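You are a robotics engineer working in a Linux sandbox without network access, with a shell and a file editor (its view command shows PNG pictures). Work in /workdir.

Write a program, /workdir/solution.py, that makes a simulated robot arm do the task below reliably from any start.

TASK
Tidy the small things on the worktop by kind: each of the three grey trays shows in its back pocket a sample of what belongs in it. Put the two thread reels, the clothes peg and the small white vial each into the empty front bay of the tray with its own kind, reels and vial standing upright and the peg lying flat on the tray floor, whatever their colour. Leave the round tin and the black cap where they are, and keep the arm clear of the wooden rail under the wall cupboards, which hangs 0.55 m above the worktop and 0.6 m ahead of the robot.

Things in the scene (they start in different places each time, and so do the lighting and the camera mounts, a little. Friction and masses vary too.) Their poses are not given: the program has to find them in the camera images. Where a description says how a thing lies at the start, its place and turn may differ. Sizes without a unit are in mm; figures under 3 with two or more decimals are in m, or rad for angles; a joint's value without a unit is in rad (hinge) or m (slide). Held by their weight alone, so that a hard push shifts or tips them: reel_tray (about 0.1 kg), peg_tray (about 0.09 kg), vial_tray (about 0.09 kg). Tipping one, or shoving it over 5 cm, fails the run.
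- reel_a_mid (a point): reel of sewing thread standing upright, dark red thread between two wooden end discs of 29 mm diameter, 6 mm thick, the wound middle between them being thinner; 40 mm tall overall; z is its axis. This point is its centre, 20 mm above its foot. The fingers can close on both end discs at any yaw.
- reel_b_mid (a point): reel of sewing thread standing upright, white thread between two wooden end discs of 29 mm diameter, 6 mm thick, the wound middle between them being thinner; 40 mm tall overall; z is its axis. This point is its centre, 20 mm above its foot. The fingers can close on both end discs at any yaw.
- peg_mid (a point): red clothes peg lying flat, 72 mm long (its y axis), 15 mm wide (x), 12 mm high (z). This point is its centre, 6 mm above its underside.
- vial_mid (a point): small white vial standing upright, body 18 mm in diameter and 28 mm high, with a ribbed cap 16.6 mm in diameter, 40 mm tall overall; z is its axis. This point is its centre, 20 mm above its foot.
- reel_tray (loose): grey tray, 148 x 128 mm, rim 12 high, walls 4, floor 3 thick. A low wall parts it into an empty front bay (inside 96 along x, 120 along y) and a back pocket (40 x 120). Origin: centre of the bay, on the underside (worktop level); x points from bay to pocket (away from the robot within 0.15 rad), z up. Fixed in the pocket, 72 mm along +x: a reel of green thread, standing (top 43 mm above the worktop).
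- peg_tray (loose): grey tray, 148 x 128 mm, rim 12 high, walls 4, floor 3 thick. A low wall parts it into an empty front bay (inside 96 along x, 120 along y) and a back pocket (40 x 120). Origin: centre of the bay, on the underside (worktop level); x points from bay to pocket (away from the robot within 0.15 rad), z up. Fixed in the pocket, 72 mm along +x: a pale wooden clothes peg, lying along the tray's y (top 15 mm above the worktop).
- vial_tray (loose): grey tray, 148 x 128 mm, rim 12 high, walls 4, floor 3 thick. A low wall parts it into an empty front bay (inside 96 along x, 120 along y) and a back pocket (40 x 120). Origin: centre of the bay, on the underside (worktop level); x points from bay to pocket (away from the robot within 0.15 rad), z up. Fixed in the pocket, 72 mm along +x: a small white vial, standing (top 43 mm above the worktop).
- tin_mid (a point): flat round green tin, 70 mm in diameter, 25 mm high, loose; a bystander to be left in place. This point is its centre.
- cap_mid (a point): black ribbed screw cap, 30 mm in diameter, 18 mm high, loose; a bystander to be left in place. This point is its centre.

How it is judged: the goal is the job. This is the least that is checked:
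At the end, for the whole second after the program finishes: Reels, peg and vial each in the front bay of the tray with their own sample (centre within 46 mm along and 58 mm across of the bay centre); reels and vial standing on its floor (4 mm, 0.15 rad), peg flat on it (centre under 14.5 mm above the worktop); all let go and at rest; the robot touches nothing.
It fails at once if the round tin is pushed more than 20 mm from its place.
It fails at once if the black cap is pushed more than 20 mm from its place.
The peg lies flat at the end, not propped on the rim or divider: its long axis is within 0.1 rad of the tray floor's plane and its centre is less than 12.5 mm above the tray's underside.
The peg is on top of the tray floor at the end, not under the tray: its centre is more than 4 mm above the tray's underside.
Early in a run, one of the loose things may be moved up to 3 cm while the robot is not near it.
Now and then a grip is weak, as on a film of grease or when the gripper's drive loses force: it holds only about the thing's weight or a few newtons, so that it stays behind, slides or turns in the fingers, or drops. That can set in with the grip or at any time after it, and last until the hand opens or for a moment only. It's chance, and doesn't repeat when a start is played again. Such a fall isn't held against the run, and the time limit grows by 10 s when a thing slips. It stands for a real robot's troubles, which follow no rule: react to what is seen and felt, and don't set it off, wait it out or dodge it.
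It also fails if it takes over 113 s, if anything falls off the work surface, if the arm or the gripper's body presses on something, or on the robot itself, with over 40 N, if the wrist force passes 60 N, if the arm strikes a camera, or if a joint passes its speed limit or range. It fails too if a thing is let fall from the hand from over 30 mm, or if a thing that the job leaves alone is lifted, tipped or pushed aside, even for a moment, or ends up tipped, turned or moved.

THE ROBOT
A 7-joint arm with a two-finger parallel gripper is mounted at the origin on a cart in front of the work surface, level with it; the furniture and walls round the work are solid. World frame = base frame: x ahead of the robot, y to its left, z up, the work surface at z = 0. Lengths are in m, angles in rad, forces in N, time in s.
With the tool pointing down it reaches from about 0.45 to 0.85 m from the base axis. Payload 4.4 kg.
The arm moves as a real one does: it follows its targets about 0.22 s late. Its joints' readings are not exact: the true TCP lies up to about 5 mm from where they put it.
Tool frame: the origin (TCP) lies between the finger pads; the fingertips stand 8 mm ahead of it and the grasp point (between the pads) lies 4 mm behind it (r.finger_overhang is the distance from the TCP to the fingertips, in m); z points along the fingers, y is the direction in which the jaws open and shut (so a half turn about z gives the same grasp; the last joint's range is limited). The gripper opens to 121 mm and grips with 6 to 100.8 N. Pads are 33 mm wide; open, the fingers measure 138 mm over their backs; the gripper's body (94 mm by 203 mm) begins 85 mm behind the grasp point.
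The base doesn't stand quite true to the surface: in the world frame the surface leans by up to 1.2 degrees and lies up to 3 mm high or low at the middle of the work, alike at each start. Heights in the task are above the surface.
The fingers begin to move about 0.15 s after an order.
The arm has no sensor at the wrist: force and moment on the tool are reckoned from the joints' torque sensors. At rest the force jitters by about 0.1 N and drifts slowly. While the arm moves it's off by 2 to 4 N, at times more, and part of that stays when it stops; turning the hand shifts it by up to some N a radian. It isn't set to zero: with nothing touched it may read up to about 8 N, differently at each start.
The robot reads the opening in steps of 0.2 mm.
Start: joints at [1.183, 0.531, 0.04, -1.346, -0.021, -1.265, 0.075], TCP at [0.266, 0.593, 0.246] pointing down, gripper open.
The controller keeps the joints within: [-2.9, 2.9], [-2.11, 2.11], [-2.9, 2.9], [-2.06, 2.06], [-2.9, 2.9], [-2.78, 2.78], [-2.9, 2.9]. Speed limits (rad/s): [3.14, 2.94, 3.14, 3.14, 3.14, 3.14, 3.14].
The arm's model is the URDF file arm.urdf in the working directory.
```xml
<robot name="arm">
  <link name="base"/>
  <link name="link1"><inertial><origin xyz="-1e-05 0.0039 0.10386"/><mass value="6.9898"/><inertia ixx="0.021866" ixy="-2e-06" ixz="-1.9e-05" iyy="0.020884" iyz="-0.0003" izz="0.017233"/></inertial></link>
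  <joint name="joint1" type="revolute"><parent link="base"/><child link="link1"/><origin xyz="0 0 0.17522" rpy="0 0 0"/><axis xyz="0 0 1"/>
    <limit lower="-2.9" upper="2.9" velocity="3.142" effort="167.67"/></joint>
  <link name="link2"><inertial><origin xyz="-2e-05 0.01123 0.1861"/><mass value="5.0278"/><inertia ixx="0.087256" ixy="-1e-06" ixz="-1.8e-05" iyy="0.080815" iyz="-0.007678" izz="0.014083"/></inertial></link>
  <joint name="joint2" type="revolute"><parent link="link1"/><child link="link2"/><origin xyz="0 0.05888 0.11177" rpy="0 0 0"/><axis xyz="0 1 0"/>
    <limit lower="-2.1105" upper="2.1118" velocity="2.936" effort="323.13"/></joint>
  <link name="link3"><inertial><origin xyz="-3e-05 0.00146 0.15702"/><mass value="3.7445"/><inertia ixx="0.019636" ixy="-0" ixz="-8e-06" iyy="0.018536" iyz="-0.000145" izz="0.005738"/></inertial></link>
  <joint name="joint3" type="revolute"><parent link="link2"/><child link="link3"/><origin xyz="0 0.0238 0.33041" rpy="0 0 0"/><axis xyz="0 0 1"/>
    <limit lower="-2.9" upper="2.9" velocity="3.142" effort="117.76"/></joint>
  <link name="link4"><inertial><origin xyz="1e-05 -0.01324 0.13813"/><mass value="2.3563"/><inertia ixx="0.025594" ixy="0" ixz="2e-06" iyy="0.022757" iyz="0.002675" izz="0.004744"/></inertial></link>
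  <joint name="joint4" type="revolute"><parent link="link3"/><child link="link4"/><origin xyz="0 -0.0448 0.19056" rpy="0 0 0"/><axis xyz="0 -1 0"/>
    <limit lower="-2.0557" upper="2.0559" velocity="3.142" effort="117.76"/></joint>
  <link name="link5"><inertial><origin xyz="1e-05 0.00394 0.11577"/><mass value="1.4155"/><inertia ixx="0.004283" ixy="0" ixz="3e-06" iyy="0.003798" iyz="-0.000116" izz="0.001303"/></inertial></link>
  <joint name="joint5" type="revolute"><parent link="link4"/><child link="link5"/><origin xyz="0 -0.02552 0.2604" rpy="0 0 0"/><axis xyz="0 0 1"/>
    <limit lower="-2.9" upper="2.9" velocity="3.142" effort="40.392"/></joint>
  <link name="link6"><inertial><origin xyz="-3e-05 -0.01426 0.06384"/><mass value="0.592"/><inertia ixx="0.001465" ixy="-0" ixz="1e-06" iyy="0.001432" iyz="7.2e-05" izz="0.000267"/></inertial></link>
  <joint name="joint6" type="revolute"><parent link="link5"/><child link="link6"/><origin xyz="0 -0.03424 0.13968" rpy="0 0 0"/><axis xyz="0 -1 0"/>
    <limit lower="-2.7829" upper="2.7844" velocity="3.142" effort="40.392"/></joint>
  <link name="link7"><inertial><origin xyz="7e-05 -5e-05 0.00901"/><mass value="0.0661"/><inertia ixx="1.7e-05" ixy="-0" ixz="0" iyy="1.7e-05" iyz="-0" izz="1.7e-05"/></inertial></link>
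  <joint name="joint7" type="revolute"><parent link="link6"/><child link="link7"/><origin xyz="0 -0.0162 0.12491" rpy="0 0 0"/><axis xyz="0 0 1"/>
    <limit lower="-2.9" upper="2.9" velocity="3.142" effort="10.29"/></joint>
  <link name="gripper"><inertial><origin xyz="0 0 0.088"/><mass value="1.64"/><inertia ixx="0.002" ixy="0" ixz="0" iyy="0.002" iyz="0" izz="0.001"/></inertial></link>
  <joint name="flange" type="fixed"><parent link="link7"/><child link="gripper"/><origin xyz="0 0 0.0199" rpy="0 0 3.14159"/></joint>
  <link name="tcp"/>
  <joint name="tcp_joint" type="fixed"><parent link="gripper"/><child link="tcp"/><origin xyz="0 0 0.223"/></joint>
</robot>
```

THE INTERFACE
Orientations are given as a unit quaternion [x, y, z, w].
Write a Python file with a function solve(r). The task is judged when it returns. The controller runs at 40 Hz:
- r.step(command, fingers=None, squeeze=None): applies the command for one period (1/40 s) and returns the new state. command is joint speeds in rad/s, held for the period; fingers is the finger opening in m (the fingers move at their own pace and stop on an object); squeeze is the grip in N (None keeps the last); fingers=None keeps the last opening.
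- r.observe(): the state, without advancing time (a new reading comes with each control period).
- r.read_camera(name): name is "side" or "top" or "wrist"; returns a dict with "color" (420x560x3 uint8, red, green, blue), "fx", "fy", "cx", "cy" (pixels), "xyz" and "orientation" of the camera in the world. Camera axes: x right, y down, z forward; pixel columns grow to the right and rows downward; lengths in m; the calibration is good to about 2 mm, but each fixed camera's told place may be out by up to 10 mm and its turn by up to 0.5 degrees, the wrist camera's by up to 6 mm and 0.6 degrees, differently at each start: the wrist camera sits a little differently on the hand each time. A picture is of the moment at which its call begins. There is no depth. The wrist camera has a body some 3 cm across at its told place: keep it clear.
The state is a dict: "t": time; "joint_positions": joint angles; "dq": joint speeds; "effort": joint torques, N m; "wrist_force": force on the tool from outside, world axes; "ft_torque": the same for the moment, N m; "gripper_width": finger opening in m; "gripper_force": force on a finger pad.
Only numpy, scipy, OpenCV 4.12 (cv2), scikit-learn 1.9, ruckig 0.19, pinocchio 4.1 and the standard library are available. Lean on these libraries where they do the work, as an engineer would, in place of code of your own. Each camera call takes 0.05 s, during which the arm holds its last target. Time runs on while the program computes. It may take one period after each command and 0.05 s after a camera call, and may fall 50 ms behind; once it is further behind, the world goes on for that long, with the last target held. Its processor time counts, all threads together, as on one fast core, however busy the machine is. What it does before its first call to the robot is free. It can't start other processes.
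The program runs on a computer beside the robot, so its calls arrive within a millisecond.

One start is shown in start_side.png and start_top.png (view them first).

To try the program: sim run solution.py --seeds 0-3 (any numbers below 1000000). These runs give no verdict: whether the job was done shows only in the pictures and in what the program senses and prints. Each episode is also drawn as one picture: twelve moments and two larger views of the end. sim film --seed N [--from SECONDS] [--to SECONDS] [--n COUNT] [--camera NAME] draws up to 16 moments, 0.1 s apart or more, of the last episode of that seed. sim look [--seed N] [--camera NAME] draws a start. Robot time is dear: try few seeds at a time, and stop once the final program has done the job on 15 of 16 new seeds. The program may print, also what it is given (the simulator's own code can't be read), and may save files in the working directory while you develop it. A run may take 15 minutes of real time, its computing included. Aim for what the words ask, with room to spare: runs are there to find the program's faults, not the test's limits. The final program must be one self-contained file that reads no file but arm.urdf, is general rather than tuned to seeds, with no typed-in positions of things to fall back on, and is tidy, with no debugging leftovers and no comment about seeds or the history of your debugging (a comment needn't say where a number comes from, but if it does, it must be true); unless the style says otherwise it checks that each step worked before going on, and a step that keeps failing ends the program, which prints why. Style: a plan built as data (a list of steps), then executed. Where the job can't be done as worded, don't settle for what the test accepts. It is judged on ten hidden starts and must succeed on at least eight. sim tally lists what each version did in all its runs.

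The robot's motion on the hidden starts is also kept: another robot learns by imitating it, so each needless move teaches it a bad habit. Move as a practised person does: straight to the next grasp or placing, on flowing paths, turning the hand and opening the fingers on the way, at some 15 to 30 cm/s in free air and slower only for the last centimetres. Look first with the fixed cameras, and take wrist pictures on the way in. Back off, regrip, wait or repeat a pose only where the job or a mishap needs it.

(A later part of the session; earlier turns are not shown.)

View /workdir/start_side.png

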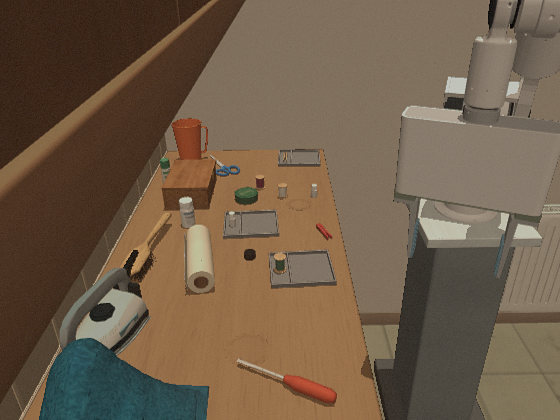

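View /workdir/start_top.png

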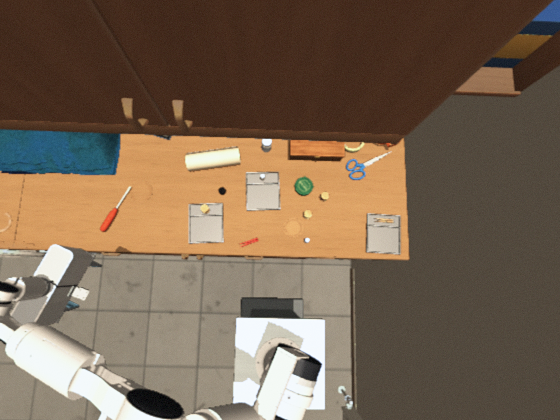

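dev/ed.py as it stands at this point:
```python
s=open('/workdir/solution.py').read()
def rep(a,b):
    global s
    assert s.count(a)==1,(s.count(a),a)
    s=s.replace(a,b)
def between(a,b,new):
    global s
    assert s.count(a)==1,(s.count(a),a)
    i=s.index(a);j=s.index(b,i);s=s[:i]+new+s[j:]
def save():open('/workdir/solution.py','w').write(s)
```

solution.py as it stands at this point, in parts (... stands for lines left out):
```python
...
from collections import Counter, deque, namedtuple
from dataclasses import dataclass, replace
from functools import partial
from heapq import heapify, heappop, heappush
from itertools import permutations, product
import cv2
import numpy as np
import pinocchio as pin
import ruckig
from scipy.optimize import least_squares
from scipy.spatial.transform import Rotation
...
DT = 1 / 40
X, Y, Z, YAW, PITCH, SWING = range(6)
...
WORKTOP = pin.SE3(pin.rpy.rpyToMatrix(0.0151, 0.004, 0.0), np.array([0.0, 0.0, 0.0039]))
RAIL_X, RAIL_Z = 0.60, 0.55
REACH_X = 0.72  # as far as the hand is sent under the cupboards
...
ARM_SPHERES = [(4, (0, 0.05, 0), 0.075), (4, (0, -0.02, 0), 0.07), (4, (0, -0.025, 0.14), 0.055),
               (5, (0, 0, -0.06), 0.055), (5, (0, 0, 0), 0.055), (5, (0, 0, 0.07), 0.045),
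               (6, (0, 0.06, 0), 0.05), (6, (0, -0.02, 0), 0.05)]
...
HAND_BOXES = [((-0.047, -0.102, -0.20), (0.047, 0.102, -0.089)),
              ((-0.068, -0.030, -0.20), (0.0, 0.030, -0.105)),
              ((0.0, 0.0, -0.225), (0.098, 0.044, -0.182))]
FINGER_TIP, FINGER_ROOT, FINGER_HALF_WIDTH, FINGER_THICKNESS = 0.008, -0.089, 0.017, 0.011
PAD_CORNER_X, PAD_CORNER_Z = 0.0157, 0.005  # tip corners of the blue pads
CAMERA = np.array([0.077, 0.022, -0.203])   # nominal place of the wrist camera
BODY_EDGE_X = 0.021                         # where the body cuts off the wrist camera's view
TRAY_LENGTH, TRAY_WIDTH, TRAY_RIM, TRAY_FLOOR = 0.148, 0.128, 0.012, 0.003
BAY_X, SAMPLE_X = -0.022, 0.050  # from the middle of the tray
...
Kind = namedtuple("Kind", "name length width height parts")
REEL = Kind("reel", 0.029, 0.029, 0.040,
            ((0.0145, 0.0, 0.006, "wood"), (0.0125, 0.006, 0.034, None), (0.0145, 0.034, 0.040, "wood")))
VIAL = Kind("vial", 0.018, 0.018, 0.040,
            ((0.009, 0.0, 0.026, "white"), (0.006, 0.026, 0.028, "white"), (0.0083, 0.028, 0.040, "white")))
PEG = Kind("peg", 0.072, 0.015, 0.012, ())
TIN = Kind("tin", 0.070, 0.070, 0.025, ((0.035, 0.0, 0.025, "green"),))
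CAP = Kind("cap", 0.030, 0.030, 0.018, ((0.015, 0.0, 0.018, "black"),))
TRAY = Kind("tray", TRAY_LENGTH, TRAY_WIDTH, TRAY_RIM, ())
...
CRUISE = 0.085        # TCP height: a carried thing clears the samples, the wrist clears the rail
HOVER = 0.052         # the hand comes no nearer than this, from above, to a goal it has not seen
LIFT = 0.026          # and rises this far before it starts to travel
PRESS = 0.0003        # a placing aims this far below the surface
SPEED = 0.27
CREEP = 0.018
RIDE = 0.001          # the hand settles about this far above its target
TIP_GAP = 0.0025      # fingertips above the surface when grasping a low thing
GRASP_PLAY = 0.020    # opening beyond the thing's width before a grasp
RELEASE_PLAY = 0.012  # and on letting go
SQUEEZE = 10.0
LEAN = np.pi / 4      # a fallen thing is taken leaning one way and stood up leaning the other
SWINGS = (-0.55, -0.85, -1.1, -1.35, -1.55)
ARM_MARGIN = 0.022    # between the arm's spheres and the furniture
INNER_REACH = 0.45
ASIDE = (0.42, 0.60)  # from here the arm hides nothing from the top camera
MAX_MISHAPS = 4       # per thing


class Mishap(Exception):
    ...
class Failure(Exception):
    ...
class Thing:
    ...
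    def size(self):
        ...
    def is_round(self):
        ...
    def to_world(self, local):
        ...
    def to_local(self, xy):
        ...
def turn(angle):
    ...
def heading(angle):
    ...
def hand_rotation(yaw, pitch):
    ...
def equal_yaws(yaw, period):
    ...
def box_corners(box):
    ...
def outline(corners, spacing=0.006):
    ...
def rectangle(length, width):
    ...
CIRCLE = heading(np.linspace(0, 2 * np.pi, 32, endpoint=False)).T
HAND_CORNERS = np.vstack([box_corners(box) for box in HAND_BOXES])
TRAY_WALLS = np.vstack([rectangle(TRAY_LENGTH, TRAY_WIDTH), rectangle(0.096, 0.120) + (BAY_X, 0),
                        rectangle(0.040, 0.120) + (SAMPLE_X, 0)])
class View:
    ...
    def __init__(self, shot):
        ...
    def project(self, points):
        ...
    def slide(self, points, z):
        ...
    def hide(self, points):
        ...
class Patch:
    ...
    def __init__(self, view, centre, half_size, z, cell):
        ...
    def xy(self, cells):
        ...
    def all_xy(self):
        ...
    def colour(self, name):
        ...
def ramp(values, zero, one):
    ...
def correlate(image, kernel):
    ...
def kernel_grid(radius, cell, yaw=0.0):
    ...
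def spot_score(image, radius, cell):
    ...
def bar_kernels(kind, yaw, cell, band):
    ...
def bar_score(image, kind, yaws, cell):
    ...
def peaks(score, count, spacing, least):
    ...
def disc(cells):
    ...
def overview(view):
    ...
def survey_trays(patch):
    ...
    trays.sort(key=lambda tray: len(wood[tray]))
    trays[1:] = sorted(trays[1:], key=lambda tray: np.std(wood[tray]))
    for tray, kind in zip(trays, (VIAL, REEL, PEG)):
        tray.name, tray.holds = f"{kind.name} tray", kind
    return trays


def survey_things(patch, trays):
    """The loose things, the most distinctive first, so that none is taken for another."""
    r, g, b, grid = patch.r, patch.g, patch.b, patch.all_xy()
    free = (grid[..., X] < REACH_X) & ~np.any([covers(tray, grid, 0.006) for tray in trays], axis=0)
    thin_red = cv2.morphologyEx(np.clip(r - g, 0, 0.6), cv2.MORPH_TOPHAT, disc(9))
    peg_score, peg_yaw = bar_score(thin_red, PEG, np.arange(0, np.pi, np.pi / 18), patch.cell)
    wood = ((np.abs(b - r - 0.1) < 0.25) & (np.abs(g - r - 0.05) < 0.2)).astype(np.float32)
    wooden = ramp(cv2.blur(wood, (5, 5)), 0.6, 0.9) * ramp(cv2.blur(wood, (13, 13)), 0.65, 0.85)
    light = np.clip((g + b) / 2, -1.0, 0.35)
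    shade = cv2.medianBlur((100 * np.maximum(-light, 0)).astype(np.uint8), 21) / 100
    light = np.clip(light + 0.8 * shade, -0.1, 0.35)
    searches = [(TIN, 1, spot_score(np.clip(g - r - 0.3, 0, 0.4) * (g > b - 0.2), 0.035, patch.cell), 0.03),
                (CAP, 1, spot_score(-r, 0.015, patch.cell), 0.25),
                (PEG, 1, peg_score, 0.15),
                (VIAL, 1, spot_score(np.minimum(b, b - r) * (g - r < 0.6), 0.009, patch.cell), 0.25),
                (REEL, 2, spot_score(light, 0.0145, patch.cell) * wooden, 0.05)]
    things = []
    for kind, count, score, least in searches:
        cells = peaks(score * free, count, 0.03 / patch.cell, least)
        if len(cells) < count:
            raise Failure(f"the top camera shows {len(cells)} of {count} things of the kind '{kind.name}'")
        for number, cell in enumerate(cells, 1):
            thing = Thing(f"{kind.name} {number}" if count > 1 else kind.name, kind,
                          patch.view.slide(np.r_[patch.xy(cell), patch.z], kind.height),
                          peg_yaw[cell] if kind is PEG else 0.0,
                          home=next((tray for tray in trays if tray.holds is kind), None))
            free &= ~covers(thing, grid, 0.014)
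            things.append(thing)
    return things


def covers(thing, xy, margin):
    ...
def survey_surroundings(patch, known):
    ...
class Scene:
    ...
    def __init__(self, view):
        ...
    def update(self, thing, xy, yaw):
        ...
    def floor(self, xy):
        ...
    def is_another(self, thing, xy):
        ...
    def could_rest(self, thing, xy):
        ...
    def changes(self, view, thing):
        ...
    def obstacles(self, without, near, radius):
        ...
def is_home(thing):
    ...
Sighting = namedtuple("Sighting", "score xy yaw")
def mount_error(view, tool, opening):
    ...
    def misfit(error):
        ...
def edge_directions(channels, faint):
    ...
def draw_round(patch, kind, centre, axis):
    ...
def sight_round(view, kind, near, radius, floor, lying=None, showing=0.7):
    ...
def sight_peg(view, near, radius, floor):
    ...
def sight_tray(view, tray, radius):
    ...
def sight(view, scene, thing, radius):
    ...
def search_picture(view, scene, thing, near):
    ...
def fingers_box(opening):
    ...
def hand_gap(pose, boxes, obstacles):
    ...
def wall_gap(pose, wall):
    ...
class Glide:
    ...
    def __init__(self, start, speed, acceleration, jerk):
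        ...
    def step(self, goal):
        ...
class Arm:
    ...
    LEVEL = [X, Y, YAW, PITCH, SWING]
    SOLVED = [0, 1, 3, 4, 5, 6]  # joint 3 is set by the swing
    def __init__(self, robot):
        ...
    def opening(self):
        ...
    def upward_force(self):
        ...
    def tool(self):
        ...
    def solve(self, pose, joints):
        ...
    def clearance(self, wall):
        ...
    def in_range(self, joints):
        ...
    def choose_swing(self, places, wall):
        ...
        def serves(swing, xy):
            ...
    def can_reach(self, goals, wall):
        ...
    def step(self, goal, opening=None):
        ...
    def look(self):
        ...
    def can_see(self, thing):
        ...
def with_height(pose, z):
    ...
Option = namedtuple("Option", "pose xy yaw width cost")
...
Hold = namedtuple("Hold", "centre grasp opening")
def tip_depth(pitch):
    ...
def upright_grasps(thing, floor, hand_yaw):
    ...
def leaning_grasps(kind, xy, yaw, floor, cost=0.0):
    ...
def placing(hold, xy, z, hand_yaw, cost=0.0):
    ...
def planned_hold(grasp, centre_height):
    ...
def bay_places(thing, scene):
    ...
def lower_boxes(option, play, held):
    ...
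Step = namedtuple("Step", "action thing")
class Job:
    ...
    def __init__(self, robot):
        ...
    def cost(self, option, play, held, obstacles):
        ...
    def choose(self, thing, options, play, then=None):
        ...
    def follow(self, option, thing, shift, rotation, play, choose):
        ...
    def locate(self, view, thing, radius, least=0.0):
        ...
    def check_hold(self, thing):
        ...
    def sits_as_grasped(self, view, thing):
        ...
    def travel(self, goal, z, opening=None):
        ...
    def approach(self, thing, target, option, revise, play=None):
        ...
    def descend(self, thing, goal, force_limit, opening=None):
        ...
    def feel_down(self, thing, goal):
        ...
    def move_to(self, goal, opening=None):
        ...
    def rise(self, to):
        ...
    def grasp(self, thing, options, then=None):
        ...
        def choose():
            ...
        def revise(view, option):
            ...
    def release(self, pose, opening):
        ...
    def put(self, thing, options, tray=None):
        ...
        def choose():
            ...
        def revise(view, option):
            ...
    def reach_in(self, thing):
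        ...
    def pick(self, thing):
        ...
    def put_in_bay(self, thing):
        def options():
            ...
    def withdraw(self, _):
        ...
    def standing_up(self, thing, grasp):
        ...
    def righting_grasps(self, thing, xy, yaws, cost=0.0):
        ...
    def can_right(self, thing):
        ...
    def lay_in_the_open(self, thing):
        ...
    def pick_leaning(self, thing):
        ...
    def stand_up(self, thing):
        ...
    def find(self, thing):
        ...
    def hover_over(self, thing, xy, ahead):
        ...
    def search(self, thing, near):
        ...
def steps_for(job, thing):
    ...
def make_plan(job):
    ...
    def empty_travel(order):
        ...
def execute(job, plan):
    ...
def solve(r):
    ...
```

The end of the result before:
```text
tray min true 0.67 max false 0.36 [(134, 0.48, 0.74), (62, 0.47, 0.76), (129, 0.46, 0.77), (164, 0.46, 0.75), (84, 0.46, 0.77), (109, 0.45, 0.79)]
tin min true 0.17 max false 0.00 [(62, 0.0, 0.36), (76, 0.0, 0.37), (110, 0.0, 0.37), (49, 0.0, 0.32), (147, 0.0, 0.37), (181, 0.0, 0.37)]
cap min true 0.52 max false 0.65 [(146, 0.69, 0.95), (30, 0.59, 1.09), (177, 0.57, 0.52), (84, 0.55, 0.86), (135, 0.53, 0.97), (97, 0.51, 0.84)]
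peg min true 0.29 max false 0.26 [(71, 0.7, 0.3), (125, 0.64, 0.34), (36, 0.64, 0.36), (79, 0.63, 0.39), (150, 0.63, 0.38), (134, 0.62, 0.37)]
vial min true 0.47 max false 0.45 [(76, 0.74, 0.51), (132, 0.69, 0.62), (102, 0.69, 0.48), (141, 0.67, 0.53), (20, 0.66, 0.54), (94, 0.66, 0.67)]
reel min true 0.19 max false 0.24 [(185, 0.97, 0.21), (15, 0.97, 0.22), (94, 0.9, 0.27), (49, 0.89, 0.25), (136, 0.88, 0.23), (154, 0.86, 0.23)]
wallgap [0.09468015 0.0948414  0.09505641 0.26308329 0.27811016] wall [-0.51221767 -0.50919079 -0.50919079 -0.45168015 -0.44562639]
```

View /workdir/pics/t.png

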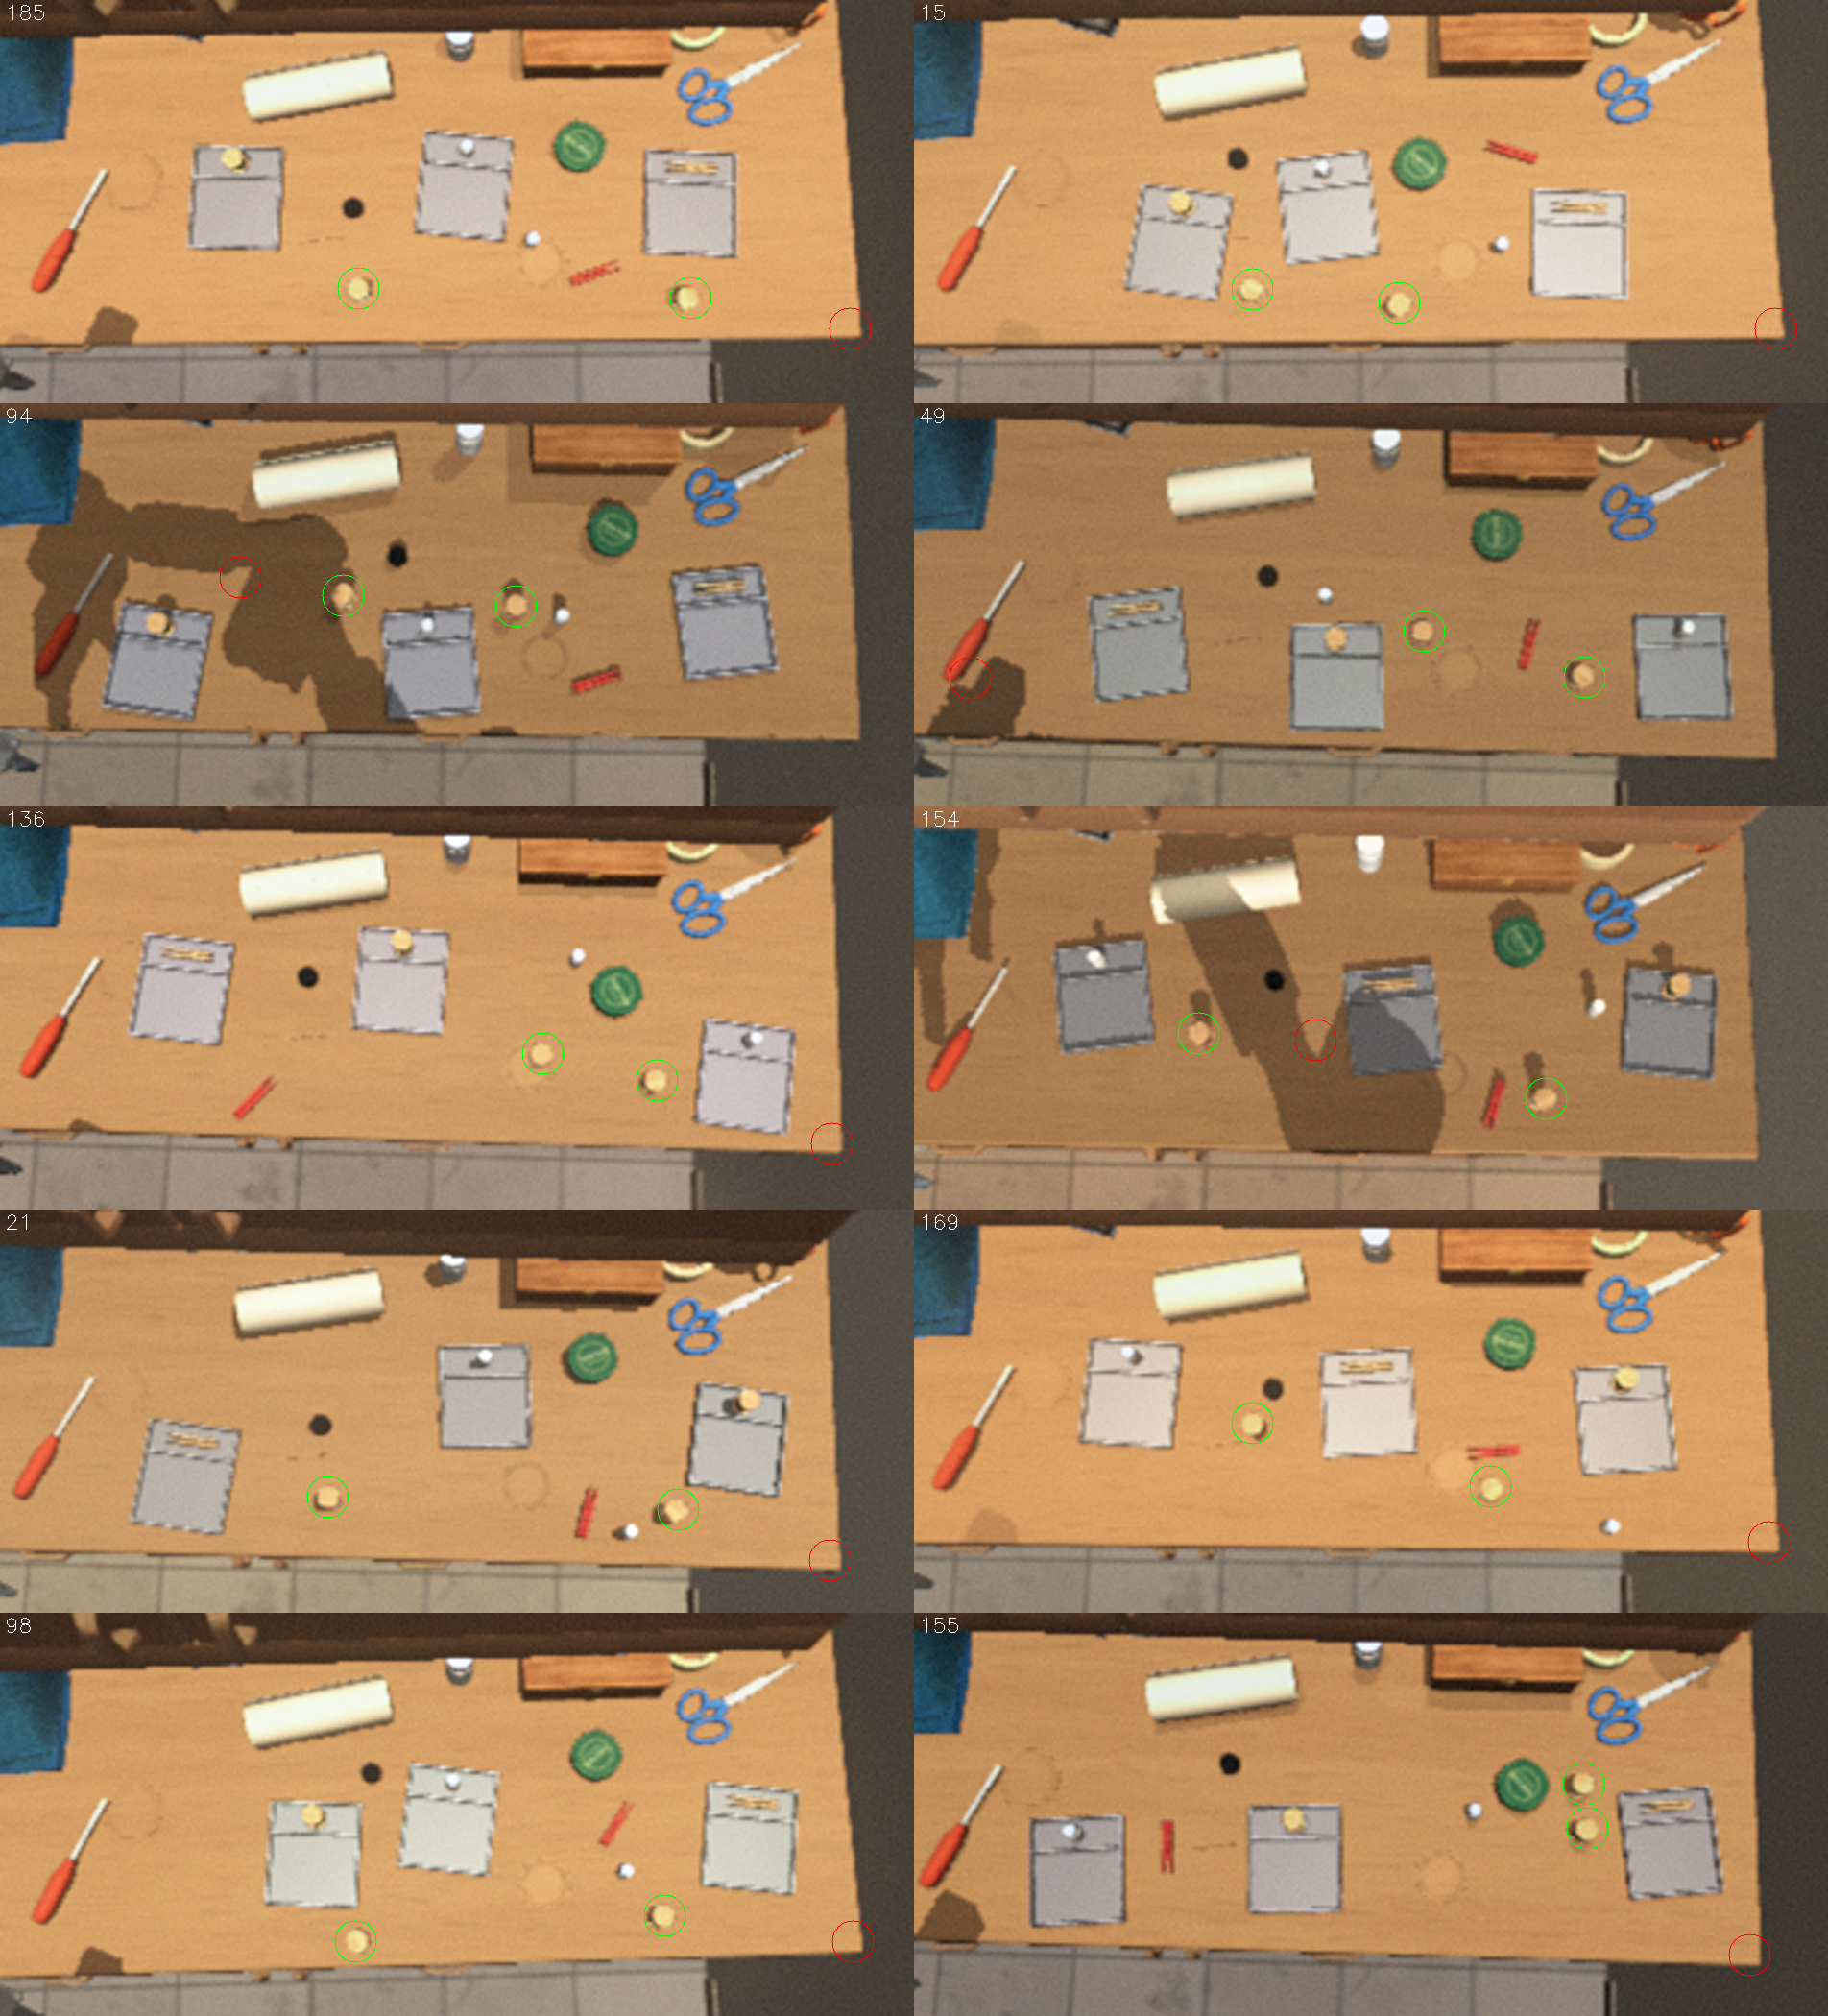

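```bash
cd /workdir; python3 - <<'E'
import sys;sys.path.insert(0,'dev')
from ed import *
between('''    wood = ((np.abs(b - r - 0.1)''','''    searches = ''','')
rep("spot_score(light, 0.0145, patch.cell) * wooden, 0.05)","reel_score(patch), 0.05)")
rep('''def survey_things(''','''def reel_score(patch):
    """Wood-coloured discs lighter than the worktop round them, in the light or in a shadow."""
    r, g, b = patch.r, patch.g, patch.b
    wood = ((np.abs(b - r - 0.1) < 0.25) & (np.abs(g - r - 0.05) < 0.2)).astype(np.float32)
    wooden = ramp(cv2.blur(wood, (5, 5)), 0.6, 0.9) * ramp(cv2.blur(wood, (13, 13)), 0.65, 0.85)
    light = np.clip((g + b) / 2, -1.0, 0.35)
    shade = cv2.medianBlur((100 * np.maximum(-light, 0)).astype(np.uint8), 21) / 100
    unshaded = np.clip(light + 0.8 * shade, -0.1, 0.35)
    return wooden * np.minimum(*(spot_score(image, REEL.width / 2, patch.cell) for image in (light, unshaded)))


def survey_things(''')
save()
E
python3 dev/t_marg.py | tail -2;  python3 dev/mock.py 10 190 > mock.txt; grep -c " dq " mock.txt; grep -v " dq " -A1 mock.txt; awk '/ dq /{ if ($9<5 || $11<19 || $5>1.9 || $7>30) print}' mock.txt; awk 'length>120{print FILENAME":"FNR": "length}' solution.py; sed -n '/^# ---* the steps/,$p' solution.py
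```

```text
reel min true 0.19 max false 0.23 [(49, 0.89, 0.25), (90, 0.58, 0.24), (69, 0.52, 0.25), (71, 0.52, 0.21), (184, 0.49, 0.26), (30, 0.48, 0.2)]
wallgap [0.09468015 0.0948414  0.09505641 0.26308329 0.27811016] wall [-0.51221767 -0.50919079 -0.50919079 -0.45168015 -0.44562639]
180
25 t 20.4 dq 1.5 cpu 5 gap 6 wall 17 [ 1.1  0.  -0.3  0.  -1.2 -1.2 -1.2 -1.2] [-0.85 -0.85 -0.85 -0.85 -0.85 -0.85 -0.85 -0.85]
35 t 20.5 dq 1.3 cpu 6 gap 5 wall 18 [1.1 1.1 1.1 0.  0.  0.  0.3 0.3] [-1.1 -1.1 -1.1 -1.1 -1.1 -1.1 -1.1 -1.1]
58 t 22.8 dq 2.0 cpu 8 gap 14 wall 41 [2.3 2.  1.5 1.2 1.2 1.5 1.5 1.5] [-1.35 -1.35 -1.35 -1.35 -1.35 -1.35 -1.35 -1.35]
89 t 20.7 dq 1.4 cpu 4 gap 4 wall 27 [ 1.6  1.6  1.3 -0.3 -0.3 -0.  -0.  -0. ] [-1.35 -1.35 -1.35 -1.35 -1.35 -1.35 -1.35 -1.35]
105 t 21.4 dq 2.0 cpu 8 gap 9 wall 38 [2.4 2.4 1.4 1.4 1.4 1.1 1.1 1.4] [-1.35 -1.35 -1.35 -1.35 -1.35 -1.35 -1.35 -1.35]
solution.py:1151: 121
solution.py:1192: 122
# ---------------------------------------------------------------- the steps

Step = namedtuple("Step", "action thing")


class Job:
    """The steps a plan can name, and the moves they are made of."""

    def __init__(self, robot):
        self.robot = robot
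        self.scene = Scene(View(robot.read_camera("top")))
        self.arm = Arm(robot)
        self.arm.choose_swing([thing.xy for thing in self.scene.things if thing.home]
                              + [tray.to_world((BAY_X, 0)) for tray in self.scene.trays], self.scene.wall)
        self.hold = None
        self.clear_height = 0.0  # the hand rises to here before it travels

    # -- choosing

    def cost(self, option, play, held, obstacles):
        """An option's own cost, plus that of turning to it and of any lack of room."""
        pose = option.pose
        gap = hand_gap(pose, lower_boxes(option, play, held) + (HAND_BOXES if pose[PITCH] else []), obstacles)
        if gap < (0.004 if pose[PITCH] else -0.003):
            return np.inf
        tightness = max(0, 1 - gap / 0.010) ** 2 + max(0, 1.5 - wall_gap(pose, self.scene.wall) / 0.022) ** 2
        return option.cost + abs(pose[YAW] - self.arm.pose[YAW]) + 8 * tightness

    def choose(self, thing, options, play, then=None):
        """The cheapest option that the arm can reach, with its swing filled in; or None."""
        arm, held = self.arm, thing if self.hold else None
        if not options:
            return None
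        places = np.array([option.xy for option in options])
        radius = np.ptp(places, axis=0).max() + (0.25 if options[0].pose[PITCH] else 0.08)
        obstacles = self.scene.obstacles(thing, places.mean(0), radius)
        # Options wait under a lower bound of their cost, and get their full cost when first in line.
        queue = [(option.cost + abs(option.pose[YAW] - arm.pose[YAW]), number, None)
                 for number, option in enumerate(options)]
        heapify(queue)
        while queue:
            _, number, swing = heappop(queue)
            option = options[number]
            if swing is None:
                cost = self.cost(option, play, held, obstacles)
                for swing in SWINGS if cost < np.inf else ():
                    heappush(queue, (cost + 3 * abs(swing - arm.swing), number, swing))
                continue
            goals = [np.r_[o.pose[:SWING], swing] for o in ([option, then(option)] if then else [option])]
            if arm.can_reach(goals, self.scene.wall):
                return option._replace(pose=goals[0])
        return None

    def follow(self, option, thing, shift, rotation, play, choose):
        """The option, moved along with what it was chosen for, or another if room has run short."""
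        pose = option.pose.copy()
        pose[:2] += shift
        pose[YAW] += rotation
        moved = option._replace(pose=pose, xy=option.xy + shift, yaw=option.yaw + rotation)
        boxes = lower_boxes(moved, play, thing if self.hold else None)
        if (hand_gap(pose, boxes, self.scene.obstacles(thing, moved.xy, 0.08)) > 0.003
                and self.arm.can_reach([pose], self.scene.wall)):
            return moved
        return choose()

    # -- seeing and feeling

    def locate(self, view, thing, radius, least=0.0):
        """Update a thing from a wrist picture. Returns whether it was seen."""
        sighting = sight(view, self.scene, thing, radius)
        if sighting is None or sighting.score < least:
            return False
        rotation = (sighting.yaw - thing.yaw + np.pi / 2) % np.pi - np.pi / 2
        self.scene.update(thing, sighting.xy, thing.yaw + (0.0 if thing.is_round else rotation))
        return True

    def check_hold(self, thing):
        if self.hold and self.arm.opening < 0.5 * min(self.hold.opening, thing.kind.width):
            self.hold = None
            thing.xy = self.arm.tool().translation[:2].copy()
            raise Mishap("it slipped from the fingers")

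    def sits_as_grasped(self, view, thing):
        """Whether the held thing is, as far as can be felt and seen, where it was in the fingers."""
        if abs(self.arm.opening - self.hold.opening) > 0.0009:
            return False
        if thing.fallen or thing.kind is PEG:
            return True
        centre = self.arm.tool().act(self.hold.centre)
        sightings = sight_round(view, thing.kind, centre[:2], 0.012, centre[Z] - thing.kind.height / 2, showing=0.3)
        return bool(sightings) and np.linalg.norm(sightings[0].xy - centre[:2]) < 0.003

    # -- moving

    def travel(self, goal, z, opening=None):
        """One period of the way: up out of the things, across at cruising height, then down to z."""
        arm = self.arm
        if arm.pose[Z] < self.clear_height:
            arm.step(with_height(arm.pose, CRUISE))
            return
        self.clear_height, arm.swing = 0.0, goal[SWING]
        way = np.abs(goal - arm.pose)
        arriving = np.hypot(way[X], way[Y]) < 0.035 and way[YAW] < 0.2 and way[PITCH] < 0.08
        lined_up = np.hypot(way[X], way[Y]) < 0.012 and way[YAW] < 0.08 and way[PITCH] < 0.03
        z = z if lined_up else max(z, goal[Z] + HOVER) if arriving else CRUISE
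        arm.step(with_height(goal, min(z, CRUISE)), opening if arm.pose[Z] > CRUISE - 0.02 else None)

    def approach(self, thing, target, option, revise, play=None):
        """Travel until the hand is coming down over the option, revising it from wrist pictures.

        One is taken as the target comes into view, and one just above it. None if it is not seen.
        """
        arm, seen, tries, next_picture = self.arm, False, 0, 0.0
        while tries < 4:
            self.travel(option.pose, option.pose[Z] + (0.0 if seen else HOVER), play and option.width + play)
            self.check_hold(thing)
            position = arm.tool().translation
            distance = np.linalg.norm(position[:2] - option.pose[:2])
            above = distance < 0.014 and abs(arm.pose[PITCH] - option.pose[PITCH]) < 0.02
            above &= abs(arm.pose[YAW] - option.pose[YAW]) < 0.05
            in_view = not seen and distance < 0.115 and position[Z] < CRUISE + 0.08 and arm.can_see(target)
            if (above or in_view) and arm.state["t"] >= next_picture and not self.clear_height:
                revised = revise(arm.look(), option)
                next_picture = arm.state["t"] + 0.2
                if revised and above and np.linalg.norm(revised.pose[:2] - option.pose[:2]) < 0.008:
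                    return revised
                option, seen = revised or option, revised is not None
                tries += above
        return None

    def descend(self, thing, goal, force_limit, opening=None):
        """Finish the way down. Returns False if the hand met something first."""
        arm, free_force = self.arm, self.arm.upward_force
        while np.abs(arm.pose - goal).max() > 1e-4:
            self.travel(goal, goal[Z], opening)
            self.check_hold(thing)
            if arm.upward_force - free_force > force_limit:
                return False
        return True

    def feel_down(self, thing, goal):
        """Lower slowly until the held thing touches."""
        arm, reach = self.arm, thing.kind.height
        self.descend(thing, with_height(goal, min(arm.pose[Z], goal[Z] + reach)), np.inf)
        forces, z = deque(maxlen=12), arm.pose[Z]
        while z > goal[Z] and (len(forces) < 4 or arm.upward_force - np.median(forces) < 3.0):
            forces.append(arm.upward_force)
            z -= CREEP * DT
            arm.step(with_height(goal, z))
            self.check_hold(thing)
        return with_height(goal, max(goal[Z], arm.tool().translation[Z] - 0.001)) if z > goal[Z] else goal

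    def move_to(self, goal, opening=None):
        """Travel at cruising height to a pose, and stop there."""
        arm = self.arm
        while np.abs(arm.pose - goal).max() > 1e-4 or np.abs(arm.state["dq"]).max() > 0.1:
            self.travel(goal, CRUISE, opening)

    def rise(self, to):
        """Go straight up, until the measured height is reached."""
        while self.arm.tool().translation[Z] < to:
            self.arm.step(with_height(self.arm.pose, CRUISE))

    def grasp(self, thing, options, then=None):
        """Take hold of the thing by the best of the options, and feel that it is between the pads."""
        arm, scene = self.arm, self.scene
        neighbours = [other for other in scene.things + scene.trays
                      if other is not thing and covers(other, thing.xy, 0.075)]

        def choose():
            option = self.choose(thing, options(), GRASP_PLAY, then)
            if option is None:
                raise Mishap("there is no room or reach for a grasp")
            return option

        def revise(view, option):
            if not self.locate(view, thing, 0.055):
                return None
            for other in [other for other in neighbours if arm.can_see(other)]:
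                if self.locate(view, other, 0.04, least=0.45):
                    neighbours.remove(other)
            return self.follow(option, thing, thing.xy - option.xy, thing.yaw - option.yaw, GRASP_PLAY, choose)

        option = choose()
        option = self.approach(thing, thing, option, revise, GRASP_PLAY)
        if option is None:
            raise Mishap("it is not where it was")
        reached = self.descend(thing, option.pose, 12.0, option.width + GRASP_PLAY)
        self.clear_height = option.pose[Z] + LIFT
        if not reached:
            raise Mishap("the fingers met something on the way down")
        openings = deque([np.inf], maxlen=3)
        for _ in range(60):
            arm.step(option.pose, 0.0)
            openings.append(arm.opening)
            if arm.state["gripper_force"] > 0.6 * SQUEEZE or arm.opening < option.width + 0.004:
                if np.ptp(openings) < 0.0003:
                    break
        if not -0.006 < arm.opening - option.width < 0.004:
            self.release(option.pose, option.width + GRASP_PLAY)
            raise Mishap("the fingers did not close on it properly")
        centre = arm.tool().actInv(np.r_[thing.xy, scene.floor(thing.xy) + thing.size[Z] / 2])
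        self.hold = Hold(centre * (1, 0, 1), option, arm.opening)

    def release(self, pose, opening):
        self.hold = None
        halfway = (self.arm.opening + opening) / 2
        for _ in range(60):
            self.arm.step(pose, opening)
            if self.arm.opening >= halfway:
                return
        raise Failure("the fingers do not open")

    def put(self, thing, options, tray=None):
        """Set the held thing down at the best of the options, and see that it stays as it was put."""
        arm, secure = self.arm, True

        def choose():
            option = self.choose(thing, options(), RELEASE_PLAY)
            if option is None:
                raise Failure(f"there is no room or reach to set down the {thing.name}")
            return option

        def revise(view, option):
            nonlocal secure
            spot = tray.to_local(option.xy)
            if not self.locate(view, tray, 0.055):
                return None
            secure = self.sits_as_grasped(view, thing)
            return self.follow(option, thing, tray.to_world(spot) - option.xy, 0.0, RELEASE_PLAY, choose)

        option = choose()
        if tray:
            option = self.approach(thing, tray, option, revise)
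            if option is None:
                raise Failure(f"the wrist camera does not find the {tray.name}")
        goal = with_height(option.pose, option.pose[Z] - PRESS)
        if not secure:
            print(f"the {thing.name} may have moved in the fingers: lowering it by feel")
            goal = self.feel_down(thing, goal)
        elif not self.descend(thing, goal, 30.0):
            goal = with_height(goal, arm.tool().translation[Z])
        for _ in range(3):  # the arm lags a little more than the fingers do
            arm.step(goal)
        self.release(goal, option.width + RELEASE_PLAY)
        thing.xy, thing.yaw, thing.fallen = option.xy, option.yaw, thing.fallen and not goal[PITCH]
        self.rise(min(goal[Z] + 0.012, CRUISE - 0.003))
        if not self.locate(arm.look(), thing, 0.012, least=0.4):
            self.rise(CRUISE - 0.01)
            if not self.locate(arm.look(), thing, 0.012, least=0.4):
                raise Mishap("it did not stay as it was put")
        if tray and not is_home(thing):
            raise Mishap("it is not wholly in its bay")

    # -- the usual steps

    def reach_in(self, thing):
        """From the start pose, bear away from the base if the straight way to a thing passes too near."""
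        arm = self.arm
        if np.linalg.norm(np.linspace(arm.pose[:2], thing.xy), axis=1).min() < INNER_REACH - 0.01:
            via = np.array([INNER_REACH, 0.3 * arm.pose[Y] + 0.3 * thing.xy[Y], CRUISE, arm.pose[YAW], 0, arm.swing])
            while arm.pose[Y] > max(via[Y] + 0.10, thing.xy[Y] + 0.25):
                self.travel(via, CRUISE, thing.kind.width + GRASP_PLAY)

    def pick(self, thing):
        self.grasp(thing, lambda: upright_grasps(thing, self.scene.floor(thing.xy), self.arm.pose[YAW]))

    def put_in_bay(self, thing):
        def options():
            return [placing(self.hold, xy, TRAY_FLOOR + thing.kind.height / 2, yaw, cost)
                    for xy, cost in bay_places(thing, self.scene)
                    for yaw in (*equal_yaws(self.arm.pose[YAW], np.pi / 12), *equal_yaws(0.0, np.pi / 2))]

        self.put(thing, options, thing.home)

    def withdraw(self, _):
        self.move_to(with_height(self.arm.pose, CRUISE))

    # -- steps after a mishap

    def standing_up(self, thing, grasp):
        """The option that stands a thing up on the spot after a leaning grasp."""
        floor = self.scene.floor(grasp.xy)
        hold = self.hold if self.hold and self.hold.grasp is grasp else planned_hold(grasp, floor + thing.kind.width / 2)
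        return placing(hold, grasp.xy, floor + thing.kind.height / 2, grasp.pose[YAW])

    def righting_grasps(self, thing, xy, yaws, cost=0.0):
        """Leaning grasps of the thing, were it at xy, that leave room to lean the other way too."""
        obstacles = self.scene.obstacles(thing, xy, 0.25)
        return [grasp for yaw in yaws for grasp in leaning_grasps(thing.kind, xy, yaw, self.scene.floor(xy), cost)
                if self.cost(self.standing_up(thing, grasp), GRASP_PLAY, None, obstacles) < np.inf]

    def can_right(self, thing):
        grasps = self.righting_grasps(thing, thing.xy, [thing.yaw])
        return self.choose(thing, grasps, GRASP_PLAY, partial(self.standing_up, thing)) is not None

    def lay_in_the_open(self, thing):
        """Lay the held, fallen thing at the nearest place, and in a direction, fit for standing it up."""
        scene, grasps = self.scene, []
        front = min(tray.xy[X] for tray in scene.trays) + BAY_X
        for xy in map(np.array, product(np.arange(front, RAIL_X, 0.035), np.arange(scene.wall + 0.3, 0.5, 0.035))):
            if not scene.floor(xy) and not len(scene.obstacles(thing, xy, 0.05)):
                grasps += self.righting_grasps(thing, xy, np.arctan2(xy[Y], xy[X]) + np.array([1.6, -1.6, 1.3, -1.3]),
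                                               10 * np.linalg.norm(xy - thing.xy))
        site = self.choose(thing, grasps, GRASP_PLAY + 0.01, partial(self.standing_up, thing))
        grasp = self.hold.grasp
        xy, yaw = (site or grasp).xy, (site or grasp).yaw
        self.put(thing, lambda: [placing(self.hold, xy, scene.floor(xy) + thing.kind.width / 2, hand_yaw)
                                 for hand_yaw in equal_yaws(grasp.pose[YAW] + yaw - grasp.yaw, 2 * np.pi)])
        if site is None:
            raise Failure(f"there is no open place to stand up the {thing.name}")

    def pick_leaning(self, thing):
        self.grasp(thing, lambda: self.righting_grasps(thing, thing.xy, [thing.yaw]), partial(self.standing_up, thing))

    def stand_up(self, thing):
        self.put(thing, lambda: [self.standing_up(thing, self.hold.grasp)])

    def find(self, thing):
        """Look for a thing round its last known place, then wherever the top camera shows a change."""
        self.clear_height = CRUISE - 0.02
        if self.search(thing, thing.xy):
            return
        if not (self.hover_over(thing, np.array(ASIDE), 0.0)
                and any(self.search(thing, xy) for xy in self.scene.changes(View(self.robot.read_camera("top")), thing))):
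            raise Failure(f"the {thing.name} is nowhere to be seen")

    def hover_over(self, thing, xy, ahead):
        """Stop at cruising height with a place so far to the camera's side of the fingers."""
        options = [Option(np.array([*(xy - ahead * heading(yaw)), CRUISE, yaw, 0, 0]), xy, 0, 0, 0)
                   for yaw in equal_yaws(self.arm.pose[YAW], np.pi / 6)]
        option = self.choose(thing, options, 0.0)
        if option:
            self.move_to(option.pose, thing.kind.width + GRASP_PLAY)
        return option is not None

    def search(self, thing, near):
        """Hold the wrist camera over a place, and look there for the thing, upright or fallen."""
        arm = self.arm
        if not self.hover_over(thing, near, 0.055):
            return False
        if arm.opening > thing.kind.width + 0.01 and arm.state["gripper_force"] > 2.0:
            raise Failure(f"the {thing.name} is wedged on a finger")
        found = search_picture(arm.look(), self.scene, thing, near)
        if not found:
            return False
        sighting, thing.fallen = found
        thing.xy, thing.yaw, thing.seen_close = sighting.xy, sighting.yaw, True
        while thing.fallen:  # it may still be rolling
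            before = thing.xy
            for _ in range(8):
                arm.step(arm.pose)
            if not self.locate(arm.look(), thing, 0.04):
                return False
            if np.linalg.norm(thing.xy - before) < 0.0015:
                break
        return True


# ---------------------------------------------------------------- the plan

def steps_for(job, thing):
    """The steps that bring a thing from its present state into its bay."""
    actions = [] if is_home(thing) else [Job.pick, Job.put_in_bay]
    if thing.fallen:
        actions = [Job.pick_leaning, Job.stand_up] + actions
        if not job.can_right(thing):
            actions = [Job.pick, Job.lay_in_the_open] + actions
    return [Step(action, thing) for action in actions]


def make_plan(job):
    """All the steps, with the things in the order that makes the empty hand travel least."""
    def empty_travel(order):
        starts = [job.arm.pose[:2]] + [thing.home.xy for thing in order]
        return sum(np.linalg.norm(thing.xy - start) for thing, start in zip(order, starts))

    order = min(permutations(thing for thing in job.scene.things if thing.home), key=empty_travel)
    sorting = [step for thing in order for step in steps_for(job, thing)]
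    return [Step(Job.reach_in, order[0]), *sorting, Step(Job.withdraw, None)]


def execute(job, plan):
    mishaps = Counter()
    while plan:
        action, thing = plan.pop(0)
        if action in (Job.pick, Job.put_in_bay) and not job.hold and is_home(thing):
            continue
        try:
            action(job, thing)
        except Mishap as mishap:
            print(f"{action.__name__}, {thing.name}: {mishap}")
            mishaps[thing] += 1
            if mishaps[thing] > MAX_MISHAPS:
                raise Failure(f"the {thing.name} keeps giving trouble: {mishap}") from mishap
            plan = [Step(Job.find, thing)] + [step for step in plan if step.thing is not thing]
        else:
            if action is Job.find:
                plan = steps_for(job, thing) + plan


def solve(r):
    try:
        job = Job(r)
        execute(job, make_plan(job))
        print("done: the reels, the peg and the vial were each seen in their bays")
    except Failure as failure:
        print(f"stopped: {failure}")
```

```bash
cd /workdir; python3 - <<'E'
import sys;sys.path.insert(0,'dev')
from ed import *
rep('''    return wooden * np.minimum(*(spot_score(image, REEL.width / 2, patch.cell) for image in (light, unshaded)))''','''    spot = np.minimum(*(spot_score(image, REEL.width / 2, patch.cell) for image in (light, unshaded)))
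    return spot * wooden * (1 - 0.25 * ramp(shade, 0.1, 0.3))  # in a shadow it may be a fleck of light''')
rep("self.rise(min(goal[Z] + 0.012, CRUISE - 0.003))","self.rise(min(goal[Z] + 0.012, CRUISE - 0.01))")
rep("goal[Z] + reach)), np.inf)","goal[Z] + reach)), PUT_FORCE_LIMIT)")
rep("self.descend(thing, goal, 30.0)","self.descend(thing, goal, PUT_FORCE_LIMIT)")
rep("option.pose, 12.0, option","option.pose, GRASP_FORCE_LIMIT, option")
rep("SQUEEZE = 10.0\n","SQUEEZE = 10.0\nGRASP_FORCE_LIMIT, PUT_FORCE_LIMIT = 12.0, 30.0  # a descent stops when the hand is pushed up this hard\n")
rep('"""Lower slowly until the held thing touches."""','"""Lower slowly until the held thing touches. Returns the pose at which to let go."""')
rep("arm, secure = self.arm, True","arm, tray_seen, secure = self.arm, False, True")
rep('''            nonlocal secure
''','''            nonlocal tray_seen, secure
''')
rep('''            if not self.locate(view, tray, 0.055):
''','''            tray_seen |= self.locate(view, tray, 0.055)
            if not tray_seen:
''')
rep('''        self.hold = None
        self.clear_height = 0.0  #''','''        self.hold = None
        self.taken_from = {}
        self.clear_height = 0.0  #''')
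rep('''        self.hold = Hold(centre * (1, 0, 1), option, arm.opening)
''','''        self.hold = Hold(centre * (1, 0, 1), option, arm.opening)  # the jaws have centred it
        self.taken_from[thing] = thing.xy
''')
between('''    def find(self''','''    def hover_over''','''    def find(self, thing):
        self.clear_height = CRUISE - 0.02
        if not any(self.search(thing, xy) for xy in self.likely_places(thing)):
            raise Failure(f"the {thing.name} is nowhere to be seen")

    def likely_places(self, thing):
        """Where a thing was lost, where it was taken from, then wherever the top camera shows a change."""
        lost_at = thing.xy
        yield lost_at
        if np.linalg.norm(self.taken_from.get(thing, lost_at) - lost_at) > 0.06:
            yield self.taken_from[thing]
        if self.hover_over(thing, np.array(ASIDE), 0.0):
            yield from self.scene.changes(View(self.robot.read_camera("top")), thing)

''')
rep('''        hold = self.hold if self.hold and self.hold.grasp is grasp else planned_hold(grasp, floor + thing.kind.width / 2)
''','''        made = self.hold and self.hold.grasp is grasp
        hold = self.hold if made else planned_hold(grasp, floor + thing.kind.width / 2)
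''')
rep('''        xy, yaw = (site or grasp).xy, (site or grasp).yaw
''','''        xy, yaw = (site or grasp).xy, (site or grasp).yaw  # for want of a site, back where it lay
''')
rep('''def execute(job, plan):
''','''def execute(job, plan):
    """Run the steps. After a mishap, a thing's remaining steps are planned anew once it is found."""
''')
rep('''is_home(thing):
            continue
''','''is_home(thing):
            continue  # it was stood up in its own bay
''')
rep('''    def reach_in(self, thing):
        """From the start pose''','''    def reach_in(self, thing):
        """From the start pose''')
save()
E
awk 'length>120{print FNR": "length}' solution.py; python3 -m pyflakes solution.py 2>&1 | head -3; python3 dev/t_marg.py | grep reel; python3 dev/mock.py 10 12; sim run solution.py --seeds 1000-1007
```

```text
reel min true 0.16 max false 0.17 [(49, 0.67, 0.25), (70, 0.56, 0.16), (71, 0.52, 0.21), (30, 0.48, 0.2), (23, 0.47, 0.24), (21, 0.47, 0.2)]
10 t 22.1 dq 1.2 cpu 4 gap 6 wall 50 [1.4 0.  0.  0.  0.  0.  0.  0. ] [-1.35 -1.35 -1.35 -1.35 -1.35 -1.35 -1.35 -1.35]
11 t 25.5 dq 1.2 cpu 10 gap 10 wall 30 [ 1.1  1.1  1.1  1.4 -0.5 -0.3 -0.3 -1.6] [-1.1 -1.1 -1.1 -1.1 -1.1 -1.1 -1.1 -1.1]
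seed 1000: ran (25.27 s, 0.23 s of it while the program computed)
  peaks (forces smoothed over 0.04 s; joint_speed as a share of its limit): {'wrist_N': 16.99, 'joint_speed': 0.44}
  printed:
    done: the reels, the peg and the vial were each seen in their bays
seed 1001: ran (29.92 s, 0.23 s of it while the program computed)
  peaks (forces smoothed over 0.04 s; joint_speed as a share of its limit): {'wrist_N': 8.03, 'joint_speed': 0.32}
  printed:
    put_in_bay, peg: it slipped from the fingers
    done: the reels, the peg and the vial were each seen in their bays
seed 1002: ran (25.14 s, 0.19 s of it while the program computed)
  peaks (forces smoothed over 0.04 s; joint_speed as a share of its limit): {'wrist_N': 8.73, 'joint_speed': 0.46}
  printed:
    done: the reels, the peg and the vial were each seen in their bays
seed 1003: ran (27.18 s, 0.21 s of it while the program computed)
  peaks (forces smoothed over 0.04 s; joint_speed as a share of its limit): {'wrist_N': 6.61, 'joint_speed': 0.42}
  printed:
    done: the reels, the peg and the vial were each seen in their bays
seed 1004: ran (26.96 s, 0.23 s of it while the program computed)
  peaks (forces smoothed over 0.04 s; joint_speed as a share of its limit): {'wrist_N': 7.44, 'joint_speed': 0.4}
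  printed:
    done: the reels, the peg and the vial were each seen in their bays
seed 1005: ran (24.75 s, 0.23 s of it while the program computed)
  peaks (forces smoothed over 0.04 s; joint_speed as a share of its limit): {'wrist_N': 7.07, 'joint_speed': 0.39}
  printed:
    done: the reels, the peg and the vial were each seen in their bays
seed 1006: ran (28.26 s, 0.18 s of it while the program computed)
  peaks (forces smoothed over 0.04 s; joint_speed as a share of its limit): {'wrist_N': 7.78, 'joint_speed': 0.41}
  printed:
    done: the reels, the peg and the vial were each seen in their bays
seed 1007: ran (26.36 s, 0.21 s of it while the program computed)
  peaks (forces smoothed over 0.04 s; joint_speed as a share of its limit): {'wrist_N': 6.66, 'joint_speed': 0.28}
  printed:
    done: the reels, the peg and the vial were each seen in their bays
seed 1000 drawn, picture: /workdir/pics/film_35_1000.png
seed 1001 drawn, picture: /workdir/pics/film_35_1001.png
seed 1002 drawn, picture: /workdir/pics/film_35_1002.png
seed 1003 drawn, picture: /workdir/pics/film_35_1003.png
seed 1004 drawn, picture: /workdir/pics/film_35_1004.png
seed 1005 drawn, picture: /workdir/pics/film_35_1005.png
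seed 1006 drawn, picture: /workdir/pics/film_35_1006.png
seed 1007 drawn, picture: /workdir/pics/film_35_1007.png
8 run
```

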